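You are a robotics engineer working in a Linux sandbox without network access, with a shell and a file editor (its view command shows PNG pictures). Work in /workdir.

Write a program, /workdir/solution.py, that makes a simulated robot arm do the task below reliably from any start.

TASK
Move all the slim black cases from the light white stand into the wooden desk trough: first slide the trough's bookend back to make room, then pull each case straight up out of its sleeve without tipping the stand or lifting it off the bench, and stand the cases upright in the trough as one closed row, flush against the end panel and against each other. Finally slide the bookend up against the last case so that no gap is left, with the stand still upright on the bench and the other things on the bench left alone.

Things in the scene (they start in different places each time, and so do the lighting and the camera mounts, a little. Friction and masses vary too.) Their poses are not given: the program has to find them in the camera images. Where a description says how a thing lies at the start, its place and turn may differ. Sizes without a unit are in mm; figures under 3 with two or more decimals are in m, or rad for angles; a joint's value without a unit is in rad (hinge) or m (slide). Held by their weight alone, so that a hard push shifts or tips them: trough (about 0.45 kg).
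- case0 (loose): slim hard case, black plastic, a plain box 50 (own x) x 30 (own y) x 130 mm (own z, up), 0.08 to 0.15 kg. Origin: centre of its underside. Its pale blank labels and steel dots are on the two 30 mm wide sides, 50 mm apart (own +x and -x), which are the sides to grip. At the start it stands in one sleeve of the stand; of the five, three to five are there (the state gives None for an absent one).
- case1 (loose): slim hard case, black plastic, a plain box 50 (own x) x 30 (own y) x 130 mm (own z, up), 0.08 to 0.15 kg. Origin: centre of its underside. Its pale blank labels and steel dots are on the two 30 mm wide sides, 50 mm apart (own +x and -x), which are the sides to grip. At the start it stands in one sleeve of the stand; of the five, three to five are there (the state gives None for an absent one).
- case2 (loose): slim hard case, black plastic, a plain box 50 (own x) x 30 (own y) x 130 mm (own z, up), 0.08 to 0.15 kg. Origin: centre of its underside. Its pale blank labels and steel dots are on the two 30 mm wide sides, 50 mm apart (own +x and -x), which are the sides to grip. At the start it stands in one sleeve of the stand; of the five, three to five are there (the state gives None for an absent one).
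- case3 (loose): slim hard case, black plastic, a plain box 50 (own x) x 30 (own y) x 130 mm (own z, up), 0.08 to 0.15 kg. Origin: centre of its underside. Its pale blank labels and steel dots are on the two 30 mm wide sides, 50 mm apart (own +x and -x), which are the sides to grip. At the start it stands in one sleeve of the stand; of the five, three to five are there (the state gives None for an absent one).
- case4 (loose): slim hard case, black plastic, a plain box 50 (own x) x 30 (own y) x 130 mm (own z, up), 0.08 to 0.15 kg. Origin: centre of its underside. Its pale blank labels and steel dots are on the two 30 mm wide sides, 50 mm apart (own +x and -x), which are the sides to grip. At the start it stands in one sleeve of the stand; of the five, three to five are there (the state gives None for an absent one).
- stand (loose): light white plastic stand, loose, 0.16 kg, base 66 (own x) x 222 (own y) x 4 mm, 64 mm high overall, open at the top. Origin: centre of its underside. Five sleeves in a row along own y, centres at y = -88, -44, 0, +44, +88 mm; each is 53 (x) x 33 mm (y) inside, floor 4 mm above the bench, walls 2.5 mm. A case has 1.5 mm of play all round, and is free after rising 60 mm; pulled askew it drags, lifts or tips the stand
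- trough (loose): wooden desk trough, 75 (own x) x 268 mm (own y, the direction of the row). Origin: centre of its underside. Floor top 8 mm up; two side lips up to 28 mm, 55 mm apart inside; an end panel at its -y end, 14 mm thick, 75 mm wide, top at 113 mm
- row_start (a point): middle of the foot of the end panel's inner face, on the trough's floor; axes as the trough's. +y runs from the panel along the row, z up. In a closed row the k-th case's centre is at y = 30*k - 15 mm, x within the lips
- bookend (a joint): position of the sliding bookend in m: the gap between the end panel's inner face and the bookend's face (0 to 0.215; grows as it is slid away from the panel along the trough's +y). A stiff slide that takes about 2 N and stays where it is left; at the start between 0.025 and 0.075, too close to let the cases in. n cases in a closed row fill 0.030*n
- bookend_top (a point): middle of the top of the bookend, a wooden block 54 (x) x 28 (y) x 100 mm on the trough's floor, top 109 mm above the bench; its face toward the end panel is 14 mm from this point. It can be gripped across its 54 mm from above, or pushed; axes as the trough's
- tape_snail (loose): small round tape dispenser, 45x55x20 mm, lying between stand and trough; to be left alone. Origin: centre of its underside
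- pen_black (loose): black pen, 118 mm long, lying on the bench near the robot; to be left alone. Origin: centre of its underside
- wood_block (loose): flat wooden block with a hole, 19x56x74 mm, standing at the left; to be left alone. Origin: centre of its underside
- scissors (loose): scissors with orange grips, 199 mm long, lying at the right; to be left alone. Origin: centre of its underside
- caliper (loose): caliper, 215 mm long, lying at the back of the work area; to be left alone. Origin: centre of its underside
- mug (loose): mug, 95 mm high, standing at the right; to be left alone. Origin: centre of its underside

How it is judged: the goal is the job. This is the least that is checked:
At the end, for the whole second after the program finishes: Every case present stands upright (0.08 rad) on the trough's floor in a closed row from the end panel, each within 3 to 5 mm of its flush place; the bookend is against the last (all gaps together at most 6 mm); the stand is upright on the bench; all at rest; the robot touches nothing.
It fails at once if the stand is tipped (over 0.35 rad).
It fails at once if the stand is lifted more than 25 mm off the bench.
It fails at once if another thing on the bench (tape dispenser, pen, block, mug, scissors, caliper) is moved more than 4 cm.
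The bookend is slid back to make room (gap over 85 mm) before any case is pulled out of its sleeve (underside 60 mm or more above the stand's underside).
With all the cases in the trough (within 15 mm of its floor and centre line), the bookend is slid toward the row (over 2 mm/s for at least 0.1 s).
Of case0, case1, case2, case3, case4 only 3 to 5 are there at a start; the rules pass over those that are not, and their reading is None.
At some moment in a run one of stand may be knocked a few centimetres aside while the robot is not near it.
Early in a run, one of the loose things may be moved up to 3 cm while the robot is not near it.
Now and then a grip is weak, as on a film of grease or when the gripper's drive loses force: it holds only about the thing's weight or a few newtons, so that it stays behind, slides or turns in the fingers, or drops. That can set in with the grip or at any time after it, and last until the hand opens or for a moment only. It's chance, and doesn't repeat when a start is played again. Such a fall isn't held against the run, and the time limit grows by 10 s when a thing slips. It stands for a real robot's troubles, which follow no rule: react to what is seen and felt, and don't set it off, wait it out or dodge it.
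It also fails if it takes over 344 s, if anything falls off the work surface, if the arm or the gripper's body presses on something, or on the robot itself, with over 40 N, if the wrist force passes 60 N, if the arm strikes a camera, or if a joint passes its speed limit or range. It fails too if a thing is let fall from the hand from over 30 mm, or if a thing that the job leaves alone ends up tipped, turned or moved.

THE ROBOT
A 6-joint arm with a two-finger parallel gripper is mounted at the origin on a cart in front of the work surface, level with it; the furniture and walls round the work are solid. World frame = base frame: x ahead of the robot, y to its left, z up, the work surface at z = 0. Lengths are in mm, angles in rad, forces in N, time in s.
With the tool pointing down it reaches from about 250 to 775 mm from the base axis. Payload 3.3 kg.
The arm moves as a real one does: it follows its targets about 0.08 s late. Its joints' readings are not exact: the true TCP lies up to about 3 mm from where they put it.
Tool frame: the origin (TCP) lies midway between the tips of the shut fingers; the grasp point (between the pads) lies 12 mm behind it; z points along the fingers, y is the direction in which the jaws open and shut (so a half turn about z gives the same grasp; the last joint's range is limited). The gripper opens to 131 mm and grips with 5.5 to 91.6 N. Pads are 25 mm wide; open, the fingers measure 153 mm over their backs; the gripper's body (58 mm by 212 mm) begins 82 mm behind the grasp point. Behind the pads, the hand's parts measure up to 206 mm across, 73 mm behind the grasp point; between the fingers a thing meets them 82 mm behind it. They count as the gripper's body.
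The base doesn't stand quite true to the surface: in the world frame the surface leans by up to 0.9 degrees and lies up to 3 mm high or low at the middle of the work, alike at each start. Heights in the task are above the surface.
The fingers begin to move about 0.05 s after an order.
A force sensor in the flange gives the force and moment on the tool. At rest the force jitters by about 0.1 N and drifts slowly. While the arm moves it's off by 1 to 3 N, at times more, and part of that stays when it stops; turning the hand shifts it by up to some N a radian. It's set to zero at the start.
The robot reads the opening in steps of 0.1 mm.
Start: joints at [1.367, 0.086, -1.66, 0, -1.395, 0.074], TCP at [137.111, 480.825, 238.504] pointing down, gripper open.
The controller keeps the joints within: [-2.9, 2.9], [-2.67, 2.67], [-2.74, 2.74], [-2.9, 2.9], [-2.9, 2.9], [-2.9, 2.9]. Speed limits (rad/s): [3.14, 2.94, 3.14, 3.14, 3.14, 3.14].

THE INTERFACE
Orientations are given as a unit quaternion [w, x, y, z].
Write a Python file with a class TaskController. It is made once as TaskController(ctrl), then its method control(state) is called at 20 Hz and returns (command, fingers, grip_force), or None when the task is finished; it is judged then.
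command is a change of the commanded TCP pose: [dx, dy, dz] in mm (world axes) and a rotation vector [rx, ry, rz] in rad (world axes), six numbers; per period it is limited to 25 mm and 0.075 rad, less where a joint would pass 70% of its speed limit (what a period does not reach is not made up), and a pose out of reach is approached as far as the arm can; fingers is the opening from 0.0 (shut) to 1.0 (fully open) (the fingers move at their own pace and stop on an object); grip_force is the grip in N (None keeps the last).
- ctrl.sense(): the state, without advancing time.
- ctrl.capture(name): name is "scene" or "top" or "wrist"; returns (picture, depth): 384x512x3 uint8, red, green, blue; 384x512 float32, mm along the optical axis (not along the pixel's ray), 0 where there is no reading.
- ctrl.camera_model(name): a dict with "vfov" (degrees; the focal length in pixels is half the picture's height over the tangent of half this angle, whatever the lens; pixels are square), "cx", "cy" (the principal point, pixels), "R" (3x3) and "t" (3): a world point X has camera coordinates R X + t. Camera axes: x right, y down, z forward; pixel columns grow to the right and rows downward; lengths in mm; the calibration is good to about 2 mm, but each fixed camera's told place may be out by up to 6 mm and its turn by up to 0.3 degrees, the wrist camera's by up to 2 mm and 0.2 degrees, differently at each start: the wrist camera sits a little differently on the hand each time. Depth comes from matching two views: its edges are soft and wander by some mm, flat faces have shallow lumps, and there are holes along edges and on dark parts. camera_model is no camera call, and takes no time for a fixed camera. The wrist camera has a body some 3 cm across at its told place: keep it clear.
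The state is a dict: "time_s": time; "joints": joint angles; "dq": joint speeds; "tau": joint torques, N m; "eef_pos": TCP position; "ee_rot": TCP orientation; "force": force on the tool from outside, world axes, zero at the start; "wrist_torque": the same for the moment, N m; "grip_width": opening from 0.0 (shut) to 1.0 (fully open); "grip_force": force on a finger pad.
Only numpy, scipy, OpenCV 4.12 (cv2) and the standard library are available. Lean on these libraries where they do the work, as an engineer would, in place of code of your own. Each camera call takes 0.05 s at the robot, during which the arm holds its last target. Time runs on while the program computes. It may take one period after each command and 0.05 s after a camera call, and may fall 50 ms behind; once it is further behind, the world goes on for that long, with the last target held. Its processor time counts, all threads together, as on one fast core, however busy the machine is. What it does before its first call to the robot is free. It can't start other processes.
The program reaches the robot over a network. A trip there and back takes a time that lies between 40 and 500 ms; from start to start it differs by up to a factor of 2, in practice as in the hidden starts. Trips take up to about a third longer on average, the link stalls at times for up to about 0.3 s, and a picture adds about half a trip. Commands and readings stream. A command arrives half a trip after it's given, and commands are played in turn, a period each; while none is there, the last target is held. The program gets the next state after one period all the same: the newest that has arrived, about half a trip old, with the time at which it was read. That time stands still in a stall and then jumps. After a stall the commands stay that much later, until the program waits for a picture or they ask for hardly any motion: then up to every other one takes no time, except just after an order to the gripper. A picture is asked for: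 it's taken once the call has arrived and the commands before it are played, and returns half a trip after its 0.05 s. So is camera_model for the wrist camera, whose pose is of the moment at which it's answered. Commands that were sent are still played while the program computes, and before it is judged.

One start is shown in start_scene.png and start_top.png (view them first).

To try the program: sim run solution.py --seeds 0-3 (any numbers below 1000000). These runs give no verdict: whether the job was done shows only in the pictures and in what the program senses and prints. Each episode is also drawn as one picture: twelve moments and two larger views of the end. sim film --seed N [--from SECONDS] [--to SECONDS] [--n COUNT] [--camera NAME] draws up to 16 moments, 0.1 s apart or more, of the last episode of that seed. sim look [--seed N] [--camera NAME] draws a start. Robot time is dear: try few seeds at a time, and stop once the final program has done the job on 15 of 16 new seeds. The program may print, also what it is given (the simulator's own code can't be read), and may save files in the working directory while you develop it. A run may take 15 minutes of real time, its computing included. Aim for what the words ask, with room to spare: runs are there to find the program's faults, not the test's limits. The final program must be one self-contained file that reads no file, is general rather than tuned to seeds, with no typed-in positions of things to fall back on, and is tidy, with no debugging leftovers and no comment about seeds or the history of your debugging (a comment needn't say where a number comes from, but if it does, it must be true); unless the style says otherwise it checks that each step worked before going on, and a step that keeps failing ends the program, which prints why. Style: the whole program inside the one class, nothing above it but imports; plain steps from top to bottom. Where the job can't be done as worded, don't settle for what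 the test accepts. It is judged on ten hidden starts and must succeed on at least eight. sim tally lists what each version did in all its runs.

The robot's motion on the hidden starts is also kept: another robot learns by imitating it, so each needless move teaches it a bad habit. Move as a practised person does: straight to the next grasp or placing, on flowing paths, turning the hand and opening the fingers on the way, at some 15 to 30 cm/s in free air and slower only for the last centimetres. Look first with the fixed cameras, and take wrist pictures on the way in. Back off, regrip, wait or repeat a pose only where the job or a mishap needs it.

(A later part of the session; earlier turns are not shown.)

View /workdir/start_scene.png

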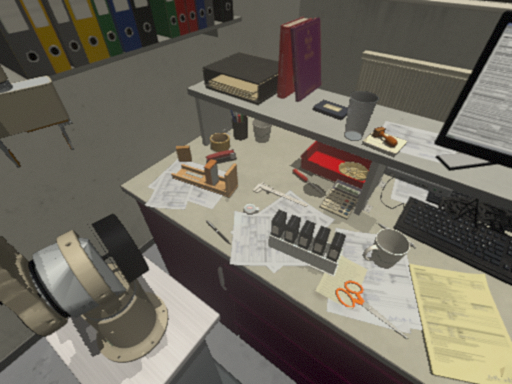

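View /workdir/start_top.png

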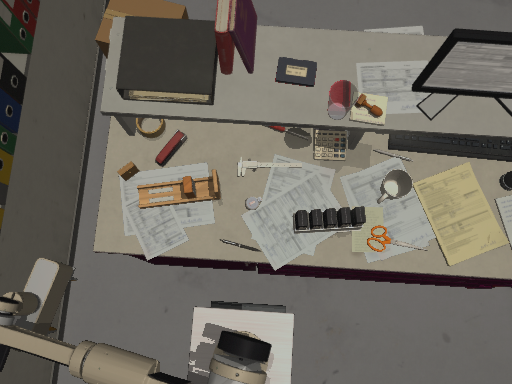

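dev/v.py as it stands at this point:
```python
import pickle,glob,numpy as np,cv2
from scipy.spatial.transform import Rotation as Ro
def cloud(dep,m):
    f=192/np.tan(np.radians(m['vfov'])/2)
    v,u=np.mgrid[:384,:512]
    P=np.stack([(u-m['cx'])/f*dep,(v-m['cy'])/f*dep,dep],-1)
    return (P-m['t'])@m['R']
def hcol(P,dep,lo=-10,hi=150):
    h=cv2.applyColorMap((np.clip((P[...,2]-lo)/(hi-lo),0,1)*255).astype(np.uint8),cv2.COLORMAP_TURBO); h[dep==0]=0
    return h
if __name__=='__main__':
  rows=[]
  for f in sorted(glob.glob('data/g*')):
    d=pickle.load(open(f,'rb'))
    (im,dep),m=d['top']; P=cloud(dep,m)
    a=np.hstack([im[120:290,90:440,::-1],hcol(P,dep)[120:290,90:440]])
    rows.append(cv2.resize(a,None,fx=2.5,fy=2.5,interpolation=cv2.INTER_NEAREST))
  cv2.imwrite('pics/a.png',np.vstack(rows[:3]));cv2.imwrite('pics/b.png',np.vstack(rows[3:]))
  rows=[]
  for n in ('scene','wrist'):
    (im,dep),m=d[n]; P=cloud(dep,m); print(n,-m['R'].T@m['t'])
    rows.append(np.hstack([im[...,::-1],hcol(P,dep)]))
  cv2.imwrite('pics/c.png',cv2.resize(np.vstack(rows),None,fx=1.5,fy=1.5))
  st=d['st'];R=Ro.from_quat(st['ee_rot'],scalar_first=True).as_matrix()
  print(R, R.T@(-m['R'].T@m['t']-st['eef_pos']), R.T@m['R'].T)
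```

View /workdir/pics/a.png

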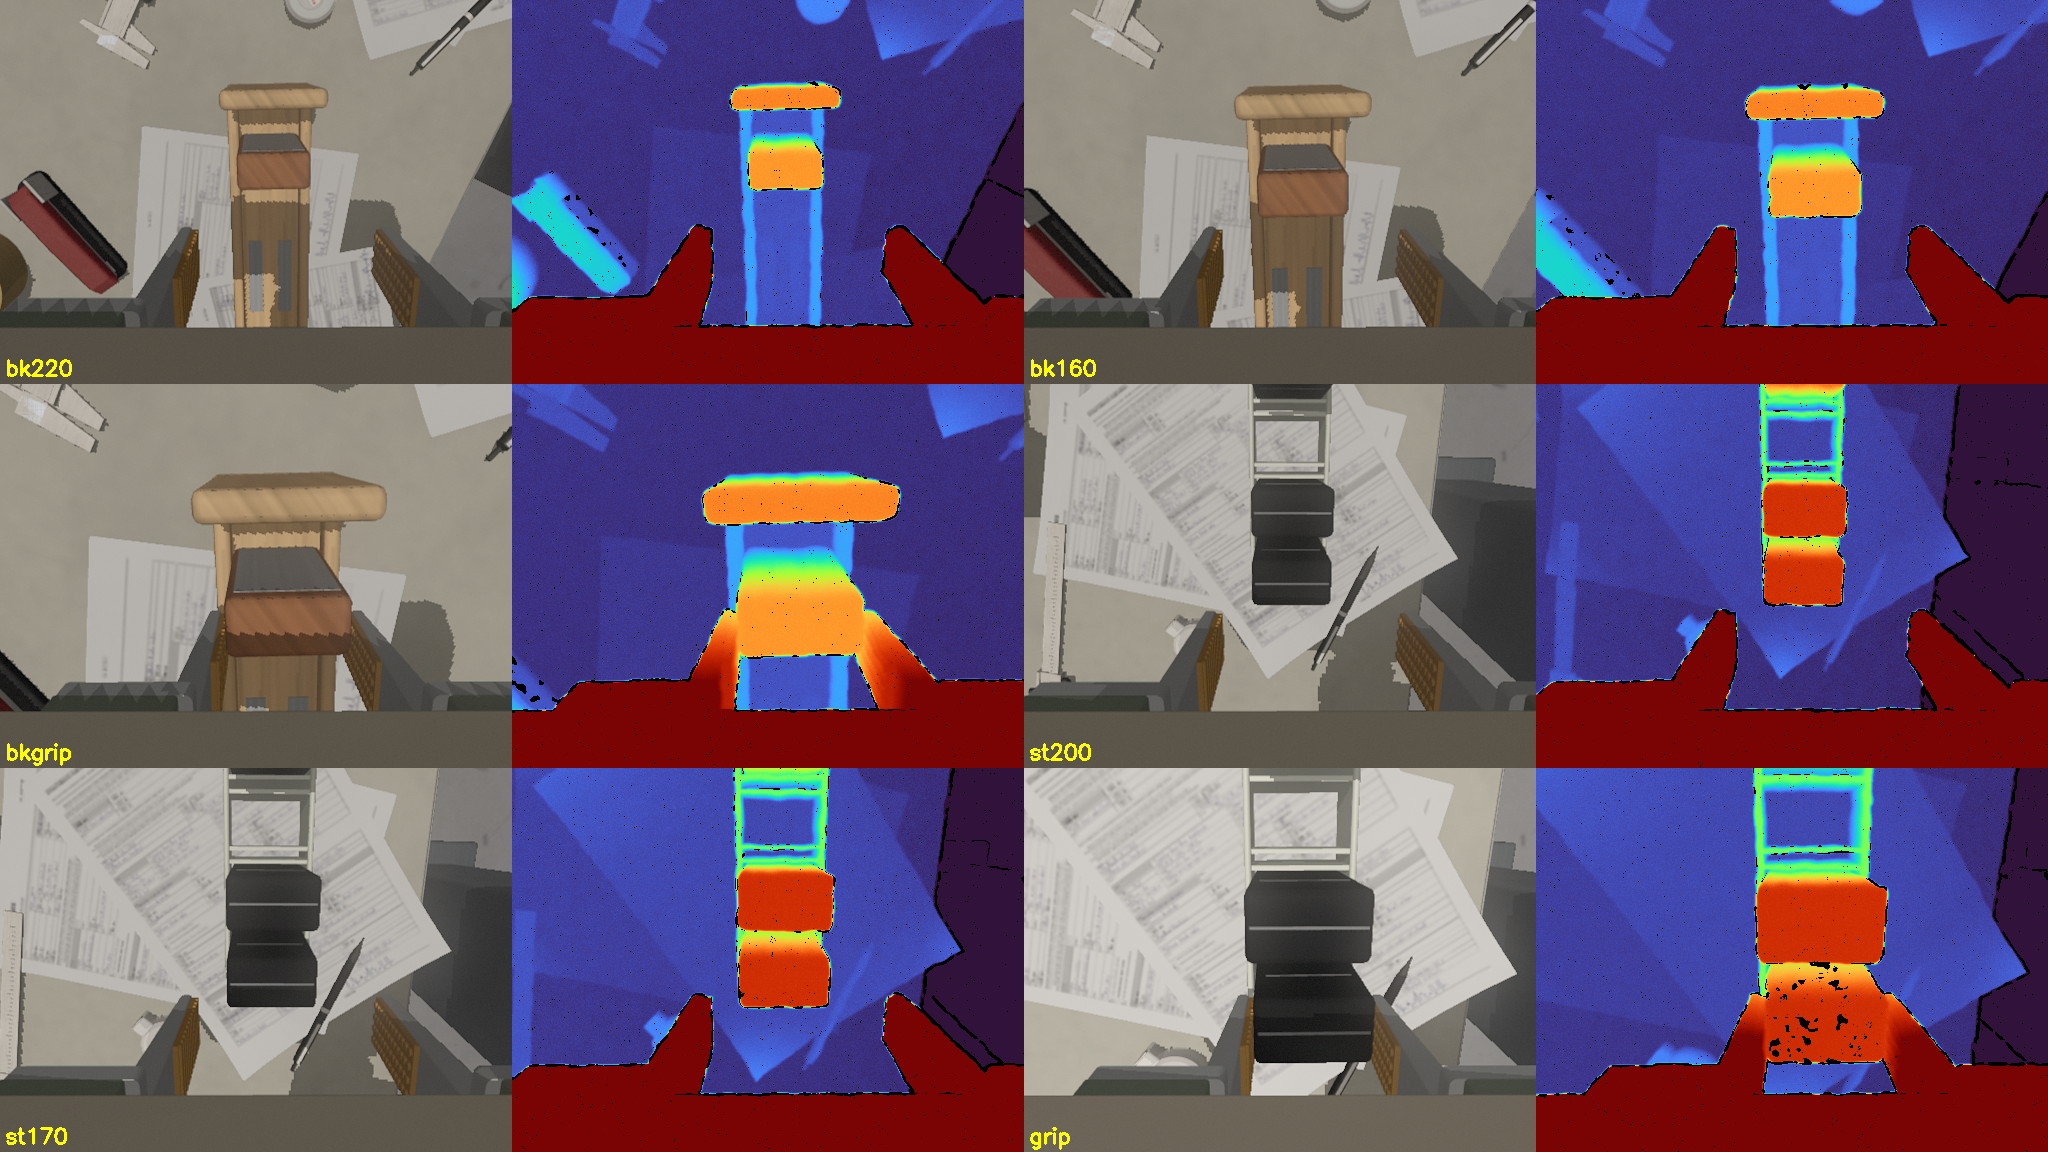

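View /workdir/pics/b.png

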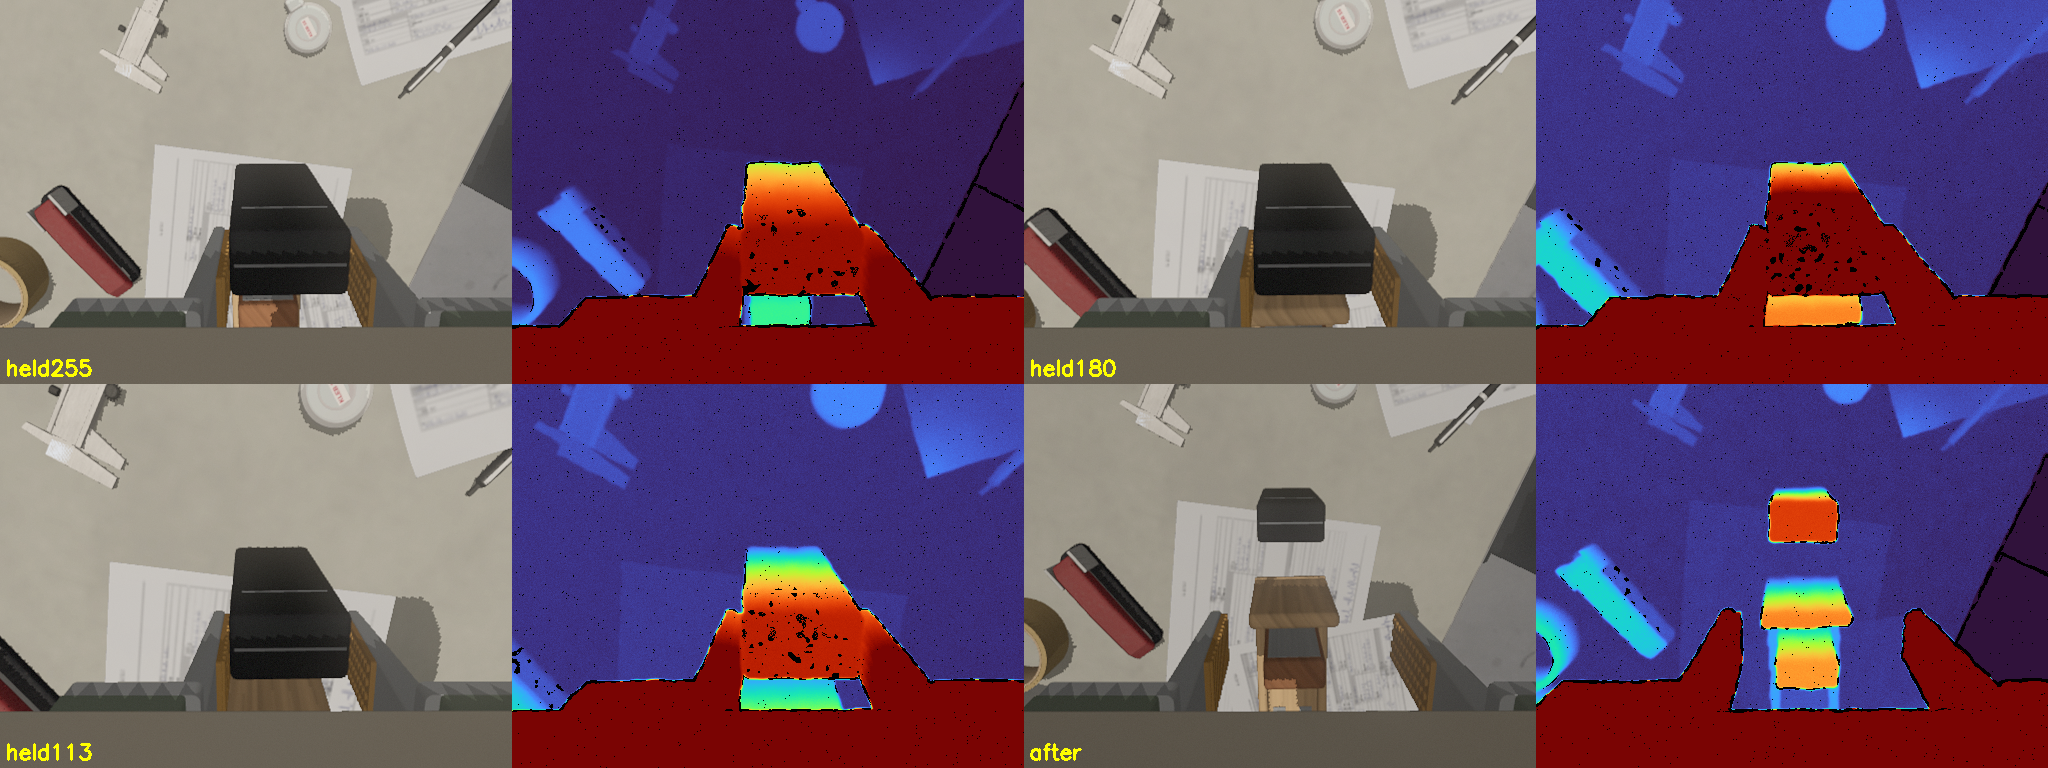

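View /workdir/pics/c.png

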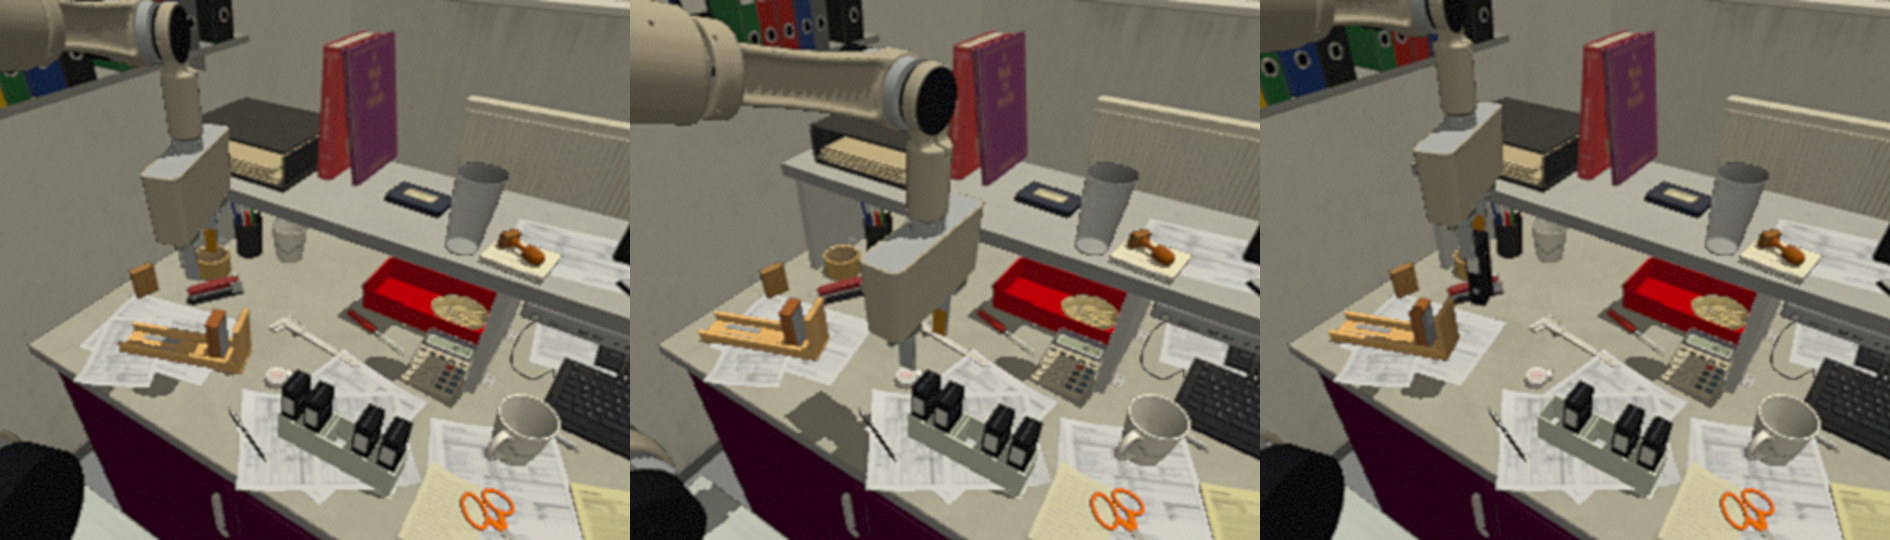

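```bash
cd /workdir; cat > dev/v5.py <<'E'
from v import *
np.set_printoptions(suppress=True,precision=2,linewidth=200)
pics,log=pickle.load(open(glob.glob('data/p*')[0],'rb'))
out=[]
for tag,(im,dep),m,st,q in pics:
    if tag in('top','scene'):continue
    P=cloud(dep,m);Q=P[dep>0]
    s=Q[abs(Q[:,2])<12][::5]
    for i in range(8):
        A=np.c_[s[:,0]-480,s[:,1],np.ones(len(s))];c=np.linalg.lstsq(A,s[:,2],rcond=None)[0];r=s[:,2]-A@c;s=s[(r<1.3*r.std())&(r>-2.5*r.std())]
    print(tag,(c*[1000,1000,1]),r.std().round(2))
    if tag not in('bk220','bk160','st170','held255','after'):continue
    ca,sa=np.cos(q[3]),np.sin(q[3]);L=(Q-[*q[:2],0])@np.array([[ca,-sa,0],[sa,ca,0],[0,0,1]]);L[:,2]-=c[0]*(Q[:,0]-480)+c[1]*Q[:,1]+c[2]
    C=im[dep>0][:,::-1]
    row=[]
    zo=140 if 'held' in tag else 0
    for ax,k in ((0,abs(L[:,1])<15),(1,(L[:,0]>-60)&(L[:,0]<14))):
        I=np.full((640,900,3),255,np.uint8)
        for g in range(-100,160,10):
            cv2.line(I,(450+g*4,0),(450+g*4,640),(200,200,255) if g%50==0 else (225,225,225));cv2.line(I,(0,600-g*4),(900,600-g*4),(200,200,255) if g%50==0 else (225,225,225))
        u=(450+L[k,ax]*4).round().astype(int);v=(600-(L[k,2]-zo)*4).round().astype(int);o=(u>=0)&(u<900)&(v>=0)&(v<640);I[v[o],u[o]]=C[k][o]//2
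        row.append(I)
    out.append(np.hstack(row))
cv2.imwrite('pics/a.png',np.vstack(out[1:4]))
E
python3 dev/v5.py
```

View /workdir/pics/a.png

```text
bk220 [ 3.45  0.12 -4.09] 0.54
bk160 [ 4.76 -0.74 -3.95] 0.48
bkgrip [ 4.52 -1.48 -3.89] 0.43
st200 [  1.37 -20.88  -3.26] 0.84
st170 [  1.19 -22.2   -2.43] 0.76
grip [  3.41 -27.    -2.92] 0.74
held255 [ 5.6  -0.92 -4.2 ] 0.52
held180 [ 4.74 -1.09 -3.84] 0.46
held113 [ 4.64 -1.3  -3.8 ] 0.42
after [ 3.46 -0.46 -3.96] 0.55
```

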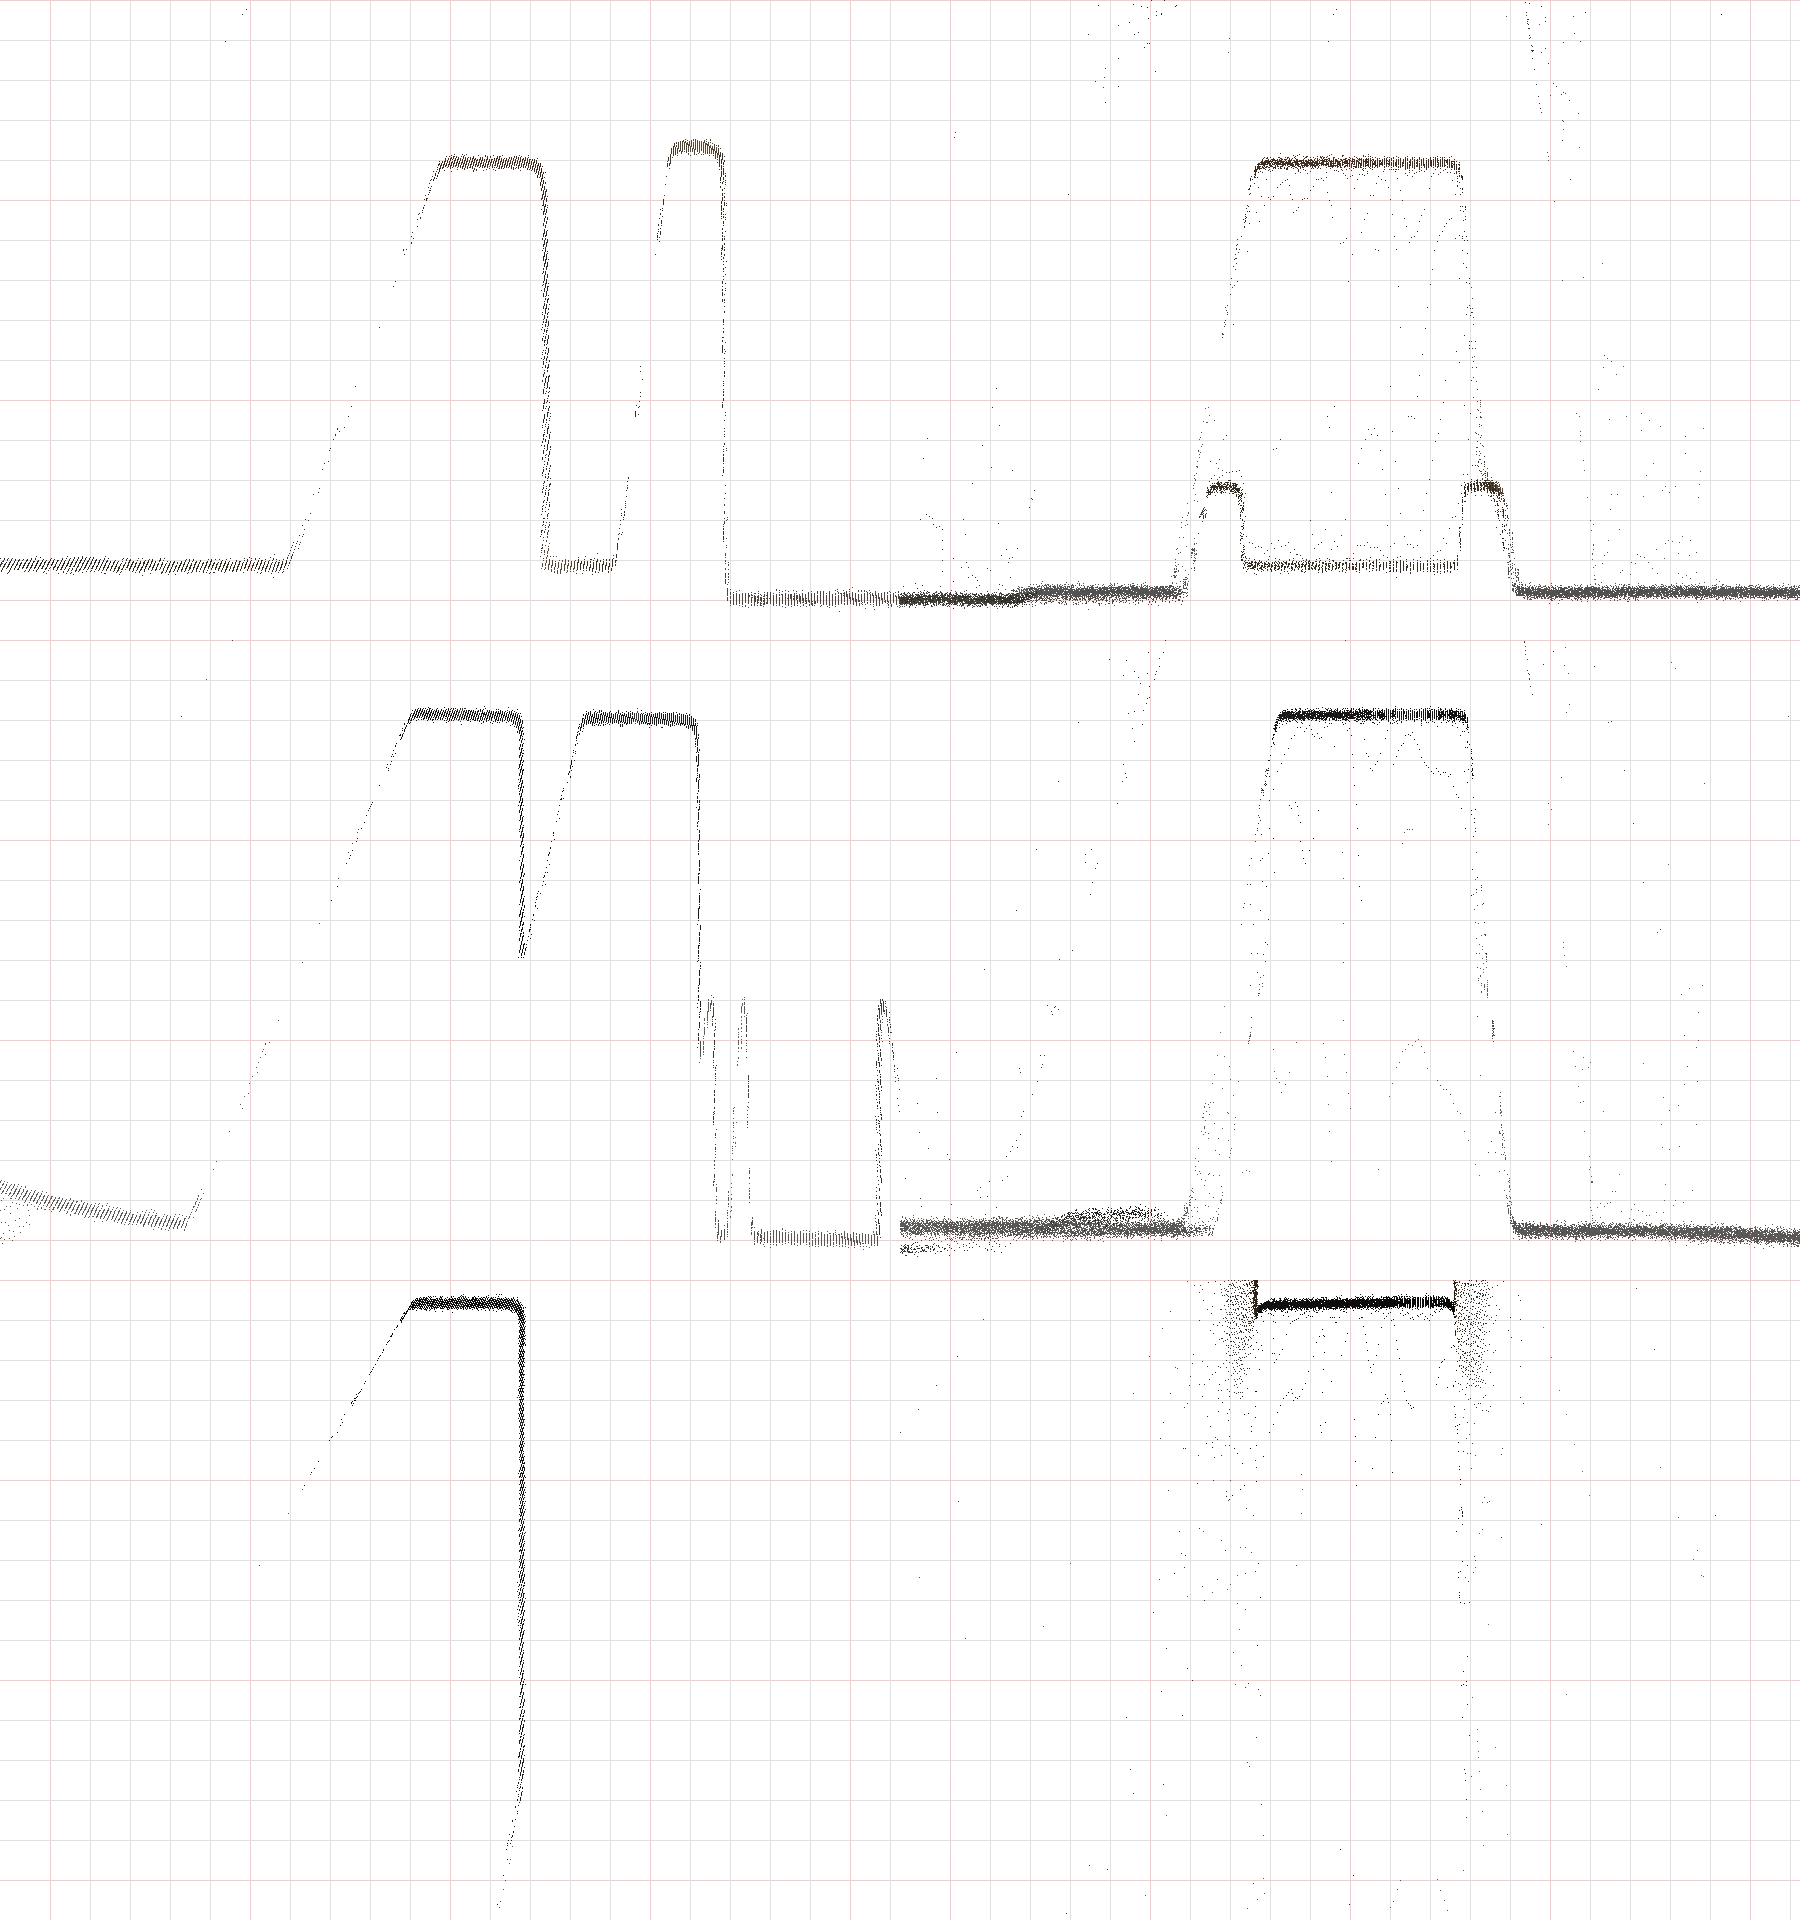

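```bash
cd /workdir; cat > dev/v6.py <<'E'
from v import *
pics,log=pickle.load(open(glob.glob('data/p*')[0],'rb'))
out=[]
def plot(U,V,C):
    I=np.full((800,600,3),255,np.uint8)
    for g in range(-200,450,10):
        c=(200,200,255) if g%50==0 else (230,230,230)
        cv2.line(I,(300+g*2,0),(300+g*2,800),c);cv2.line(I,(0,780-g*2),(600,780-g*2),c)
    u=(300+U*2).round().astype(int);v=(780-V*2).round().astype(int);o=(u>=0)&(u<599)&(v>=0)&(v<799)
    for a in (0,1):
      for b in (0,1): I[v[o]+a,u[o]+b]=C[o]//2
    return I
Ls=[];Cs=[]
for tag,(im,dep),m,st,q in pics[1:]:
    if tag not in('top','scene'):continue
    Q=cloud(dep,m)[dep>0];C=im[dep>0][:,::-1]
    ca,sa=np.cos(q[3]),np.sin(q[3]);L=(Q-q[:3])@np.array([[ca,-sa,0],[sa,ca,0],[0,0,1]])
    k=(abs(L[:,0])<130)&(abs(L[:,1])<130)&(L[:,2]>-10);Ls.append(L[k]);Cs.append(C[k])
    if tag=='scene': k=abs(Q[:,1]+100)<150;S=plot(Q[k,0]-650,Q[k,2],C[k])
L=np.vstack(Ls);C=np.vstack(Cs)
cv2.imwrite('pics/a.png',np.hstack([plot(L[:,0],L[:,2],C),plot(L[:,1],L[:,2],C),S]))
E
python3 dev/v6.py
cat > dev/c1.py <<'E'
from v import *
from scipy import ndimage
for f in sorted(glob.glob('data/s*')):
    d=pickle.load(open(f,'rb'));(im,dep),m=d['top'];P=cloud(dep,m)
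    ok=(dep>0)&(P[...,0]<660)&(P[...,0]>280)&(abs(P[...,1])<500)
    k=ok&(P[...,2]>115)&(P[...,2]<150)&(im.max(2)<80);C=P[k][:,:2];c=C.mean(0);a=np.linalg.svd(C-c,full_matrices=False)[2][0];a*=np.sign(a[0])
    t=(C-c)@a;far=c+a*(np.percentile(t,99)-15);near=c+a*(np.percentile(t,1)+15);ex=106*abs(a[1])+29*abs(a[0])
    hsv=cv2.cvtColor(im,cv2.COLOR_RGB2HSV);wood=ok&(hsv[...,1]>90)&(hsv[...,0]>5)&(hsv[...,0]<28)
    l,n=ndimage.label(wood);T=P[wood&(P[...,2]>95)][:,:2];b=l==np.argmax(np.bincount(l[wood&(P[...,2]>95)]));W=P[b][:,:2];u=np.linalg.svd(W-W.mean(0),full_matrices=False)[2][0];u*=np.sign(u[1])
    t=T@u;pn=T[t<t.min()+16].mean(0);e=pn+u*196;et=106*abs(u[1])+29*abs(u[0]);yaw=np.arctan2(-u[0],u[1])
    print(f[6:8],'stand far',far.round(),'ang %.0f reach %.0f near %.0f'%(np.degrees(np.arctan2(a[1],a[0])),far[0]+ex,near[0]+ex),'| panel',pn.round(),'yaw %.0f reach %.0f %.0f j6 %.2f'%(np.degrees(yaw),pn[0]+22*u[0]+et,e[0]+et,np.arctan2(e[1],e[0])+.07-yaw+1.57))
E
python3 dev/c1.py
```

View /workdir/pics/a.png

```text
00 stand far [ 579. -128.] ang 49 reach 678 near 567 | panel [402. 146.] yaw 2 reach 508 502 j6 2.32
01 stand far [ 427. -261.] ang -89 reach 533 near 531 | panel [516.  96.] yaw 19 reach 619 564 j6 1.87
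02 stand far [530.  61.] ang -55 reach 633 near 536 | panel [ 366. -293.] yaw -20 reach 483 543 j6 1.74
03 stand far [575. 140.] ang -24 reach 644 near 569 | panel [ 431. -388.] yaw -24 reach 549 621 j6 1.68
04 stand far [468. 238.] ang -56 reach 572 near 505 | panel [ 448. -225.] yaw -21 reach 565 626 j6 1.92
05 stand far [ 603. -349.] ang -48 reach 701 near 587 | panel [472.  38.] yaw -12 reach 586 623 j6 2.27
06 stand far [535. 283.] ang 84 reach 643 near 624 | panel [ 509. -313.] yaw 79 reach 537 367 j6 -0.44
07 stand far [ 527. -169.] ang 64 reach 635 near 561 | panel [491.  -2.] yaw -15 reach 607 651 j6 2.23
08 stand far [590.  44.] ang -31 reach 669 near 595 | panel [ 469. -360.] yaw 12 reach 574 538 j6 1.05
09 stand far [ 523. -226.] ang -62 reach 630 near 549 | panel [573. 103.] yaw 11 reach 678 646 j6 1.96
10 stand far [549. 193.] ang 20 reach 613 near 494 | panel [ 446. -315.] yaw -18 reach 563 617 j6 1.71
11 stand far [523.  73.] ang -31 reach 602 near 496 | panel [ 340. -419.] yaw -23 reach 458 527 j6 1.53
12 stand far [ 617. -110.] ang 57 reach 721 near 629 | panel [403. 171.] yaw -16 reach 519 568 j6 2.59
13 stand far [ 556. -205.] ang 54 reach 659 near 613 | panel [453.  51.] yaw -13 reach 568 607 j6 2.32
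14 stand far [ 505. -161.] ang 46 reach 602 near 486 | panel [511. 170.] yaw 14 reach 615 572 j6 2.05
15 stand far [410. 196.] ang -68 reach 519 near 470 | panel [ 452. -184.] yaw -21 reach 569 632 j6 2.01
16 stand far [ 560. -197.] ang -8 reach 603 near 434 | panel [490.  13.] yaw -9 reach 603 631 j6 2.18
17 stand far [467. 149.] ang -75 reach 577 near 534 | panel [ 431. -399.] yaw -8 reach 543 567 j6 1.36
18 stand far [460. 292.] ang 85 reach 568 near 554 | panel [ 561. -224.] yaw 21 reach 663 602 j6 1.20
19 stand far [ 539. -119.] ang 36 reach 625 near 522 | panel [475.  93.] yaw 21 reach 577 513 j6 1.86
20 stand far [ 522. -165.] ang 59 reach 628 near 542 | panel [437. -30.] yaw -1 reach 544 546 j6 2.01
21 stand far [555. 190.] ang -77 reach 665 near 646 | panel [ 423. -384.] yaw -20 reach 540 599 j6 1.60
22 stand far [ 506. -253.] ang -86 reach 614 near 604 | panel [438.   6.] yaw 5 reach 545 528 j6 1.99
23 stand far [594. 200.] ang -37 reach 681 near 546 | panel [ 507. -303.] yaw -19 reach 624 681 j6 1.77
24 stand far [ 555. -160.] ang -46 reach 651 near 537 | panel [399. 136.] yaw -5 reach 510 525 j6 2.40
25 stand far [518. 101.] ang -23 reach 585 near 468 | panel [ 393. -255.] yaw -7 reach 505 527 j6 1.63
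26 stand far [606.  12.] ang -67 reach 715 near 651 | panel [ 400. -333.] yaw 8 reach 506 483 j6 1.15
27 stand far [ 441. -112.] ang 71 reach 551 near 496 | panel [482. 121.] yaw -9 reach 595 623 j6 2.35
28 stand far [493. 236.] ang -41 reach 584 near 459 | panel [ 409. -235.] yaw -22 reach 526 592 j6 1.92
29 stand far [441. 154.] ang -52 reach 542 near 467 | panel [ 387. -257.] yaw -12 reach 501 536 j6 1.69
```

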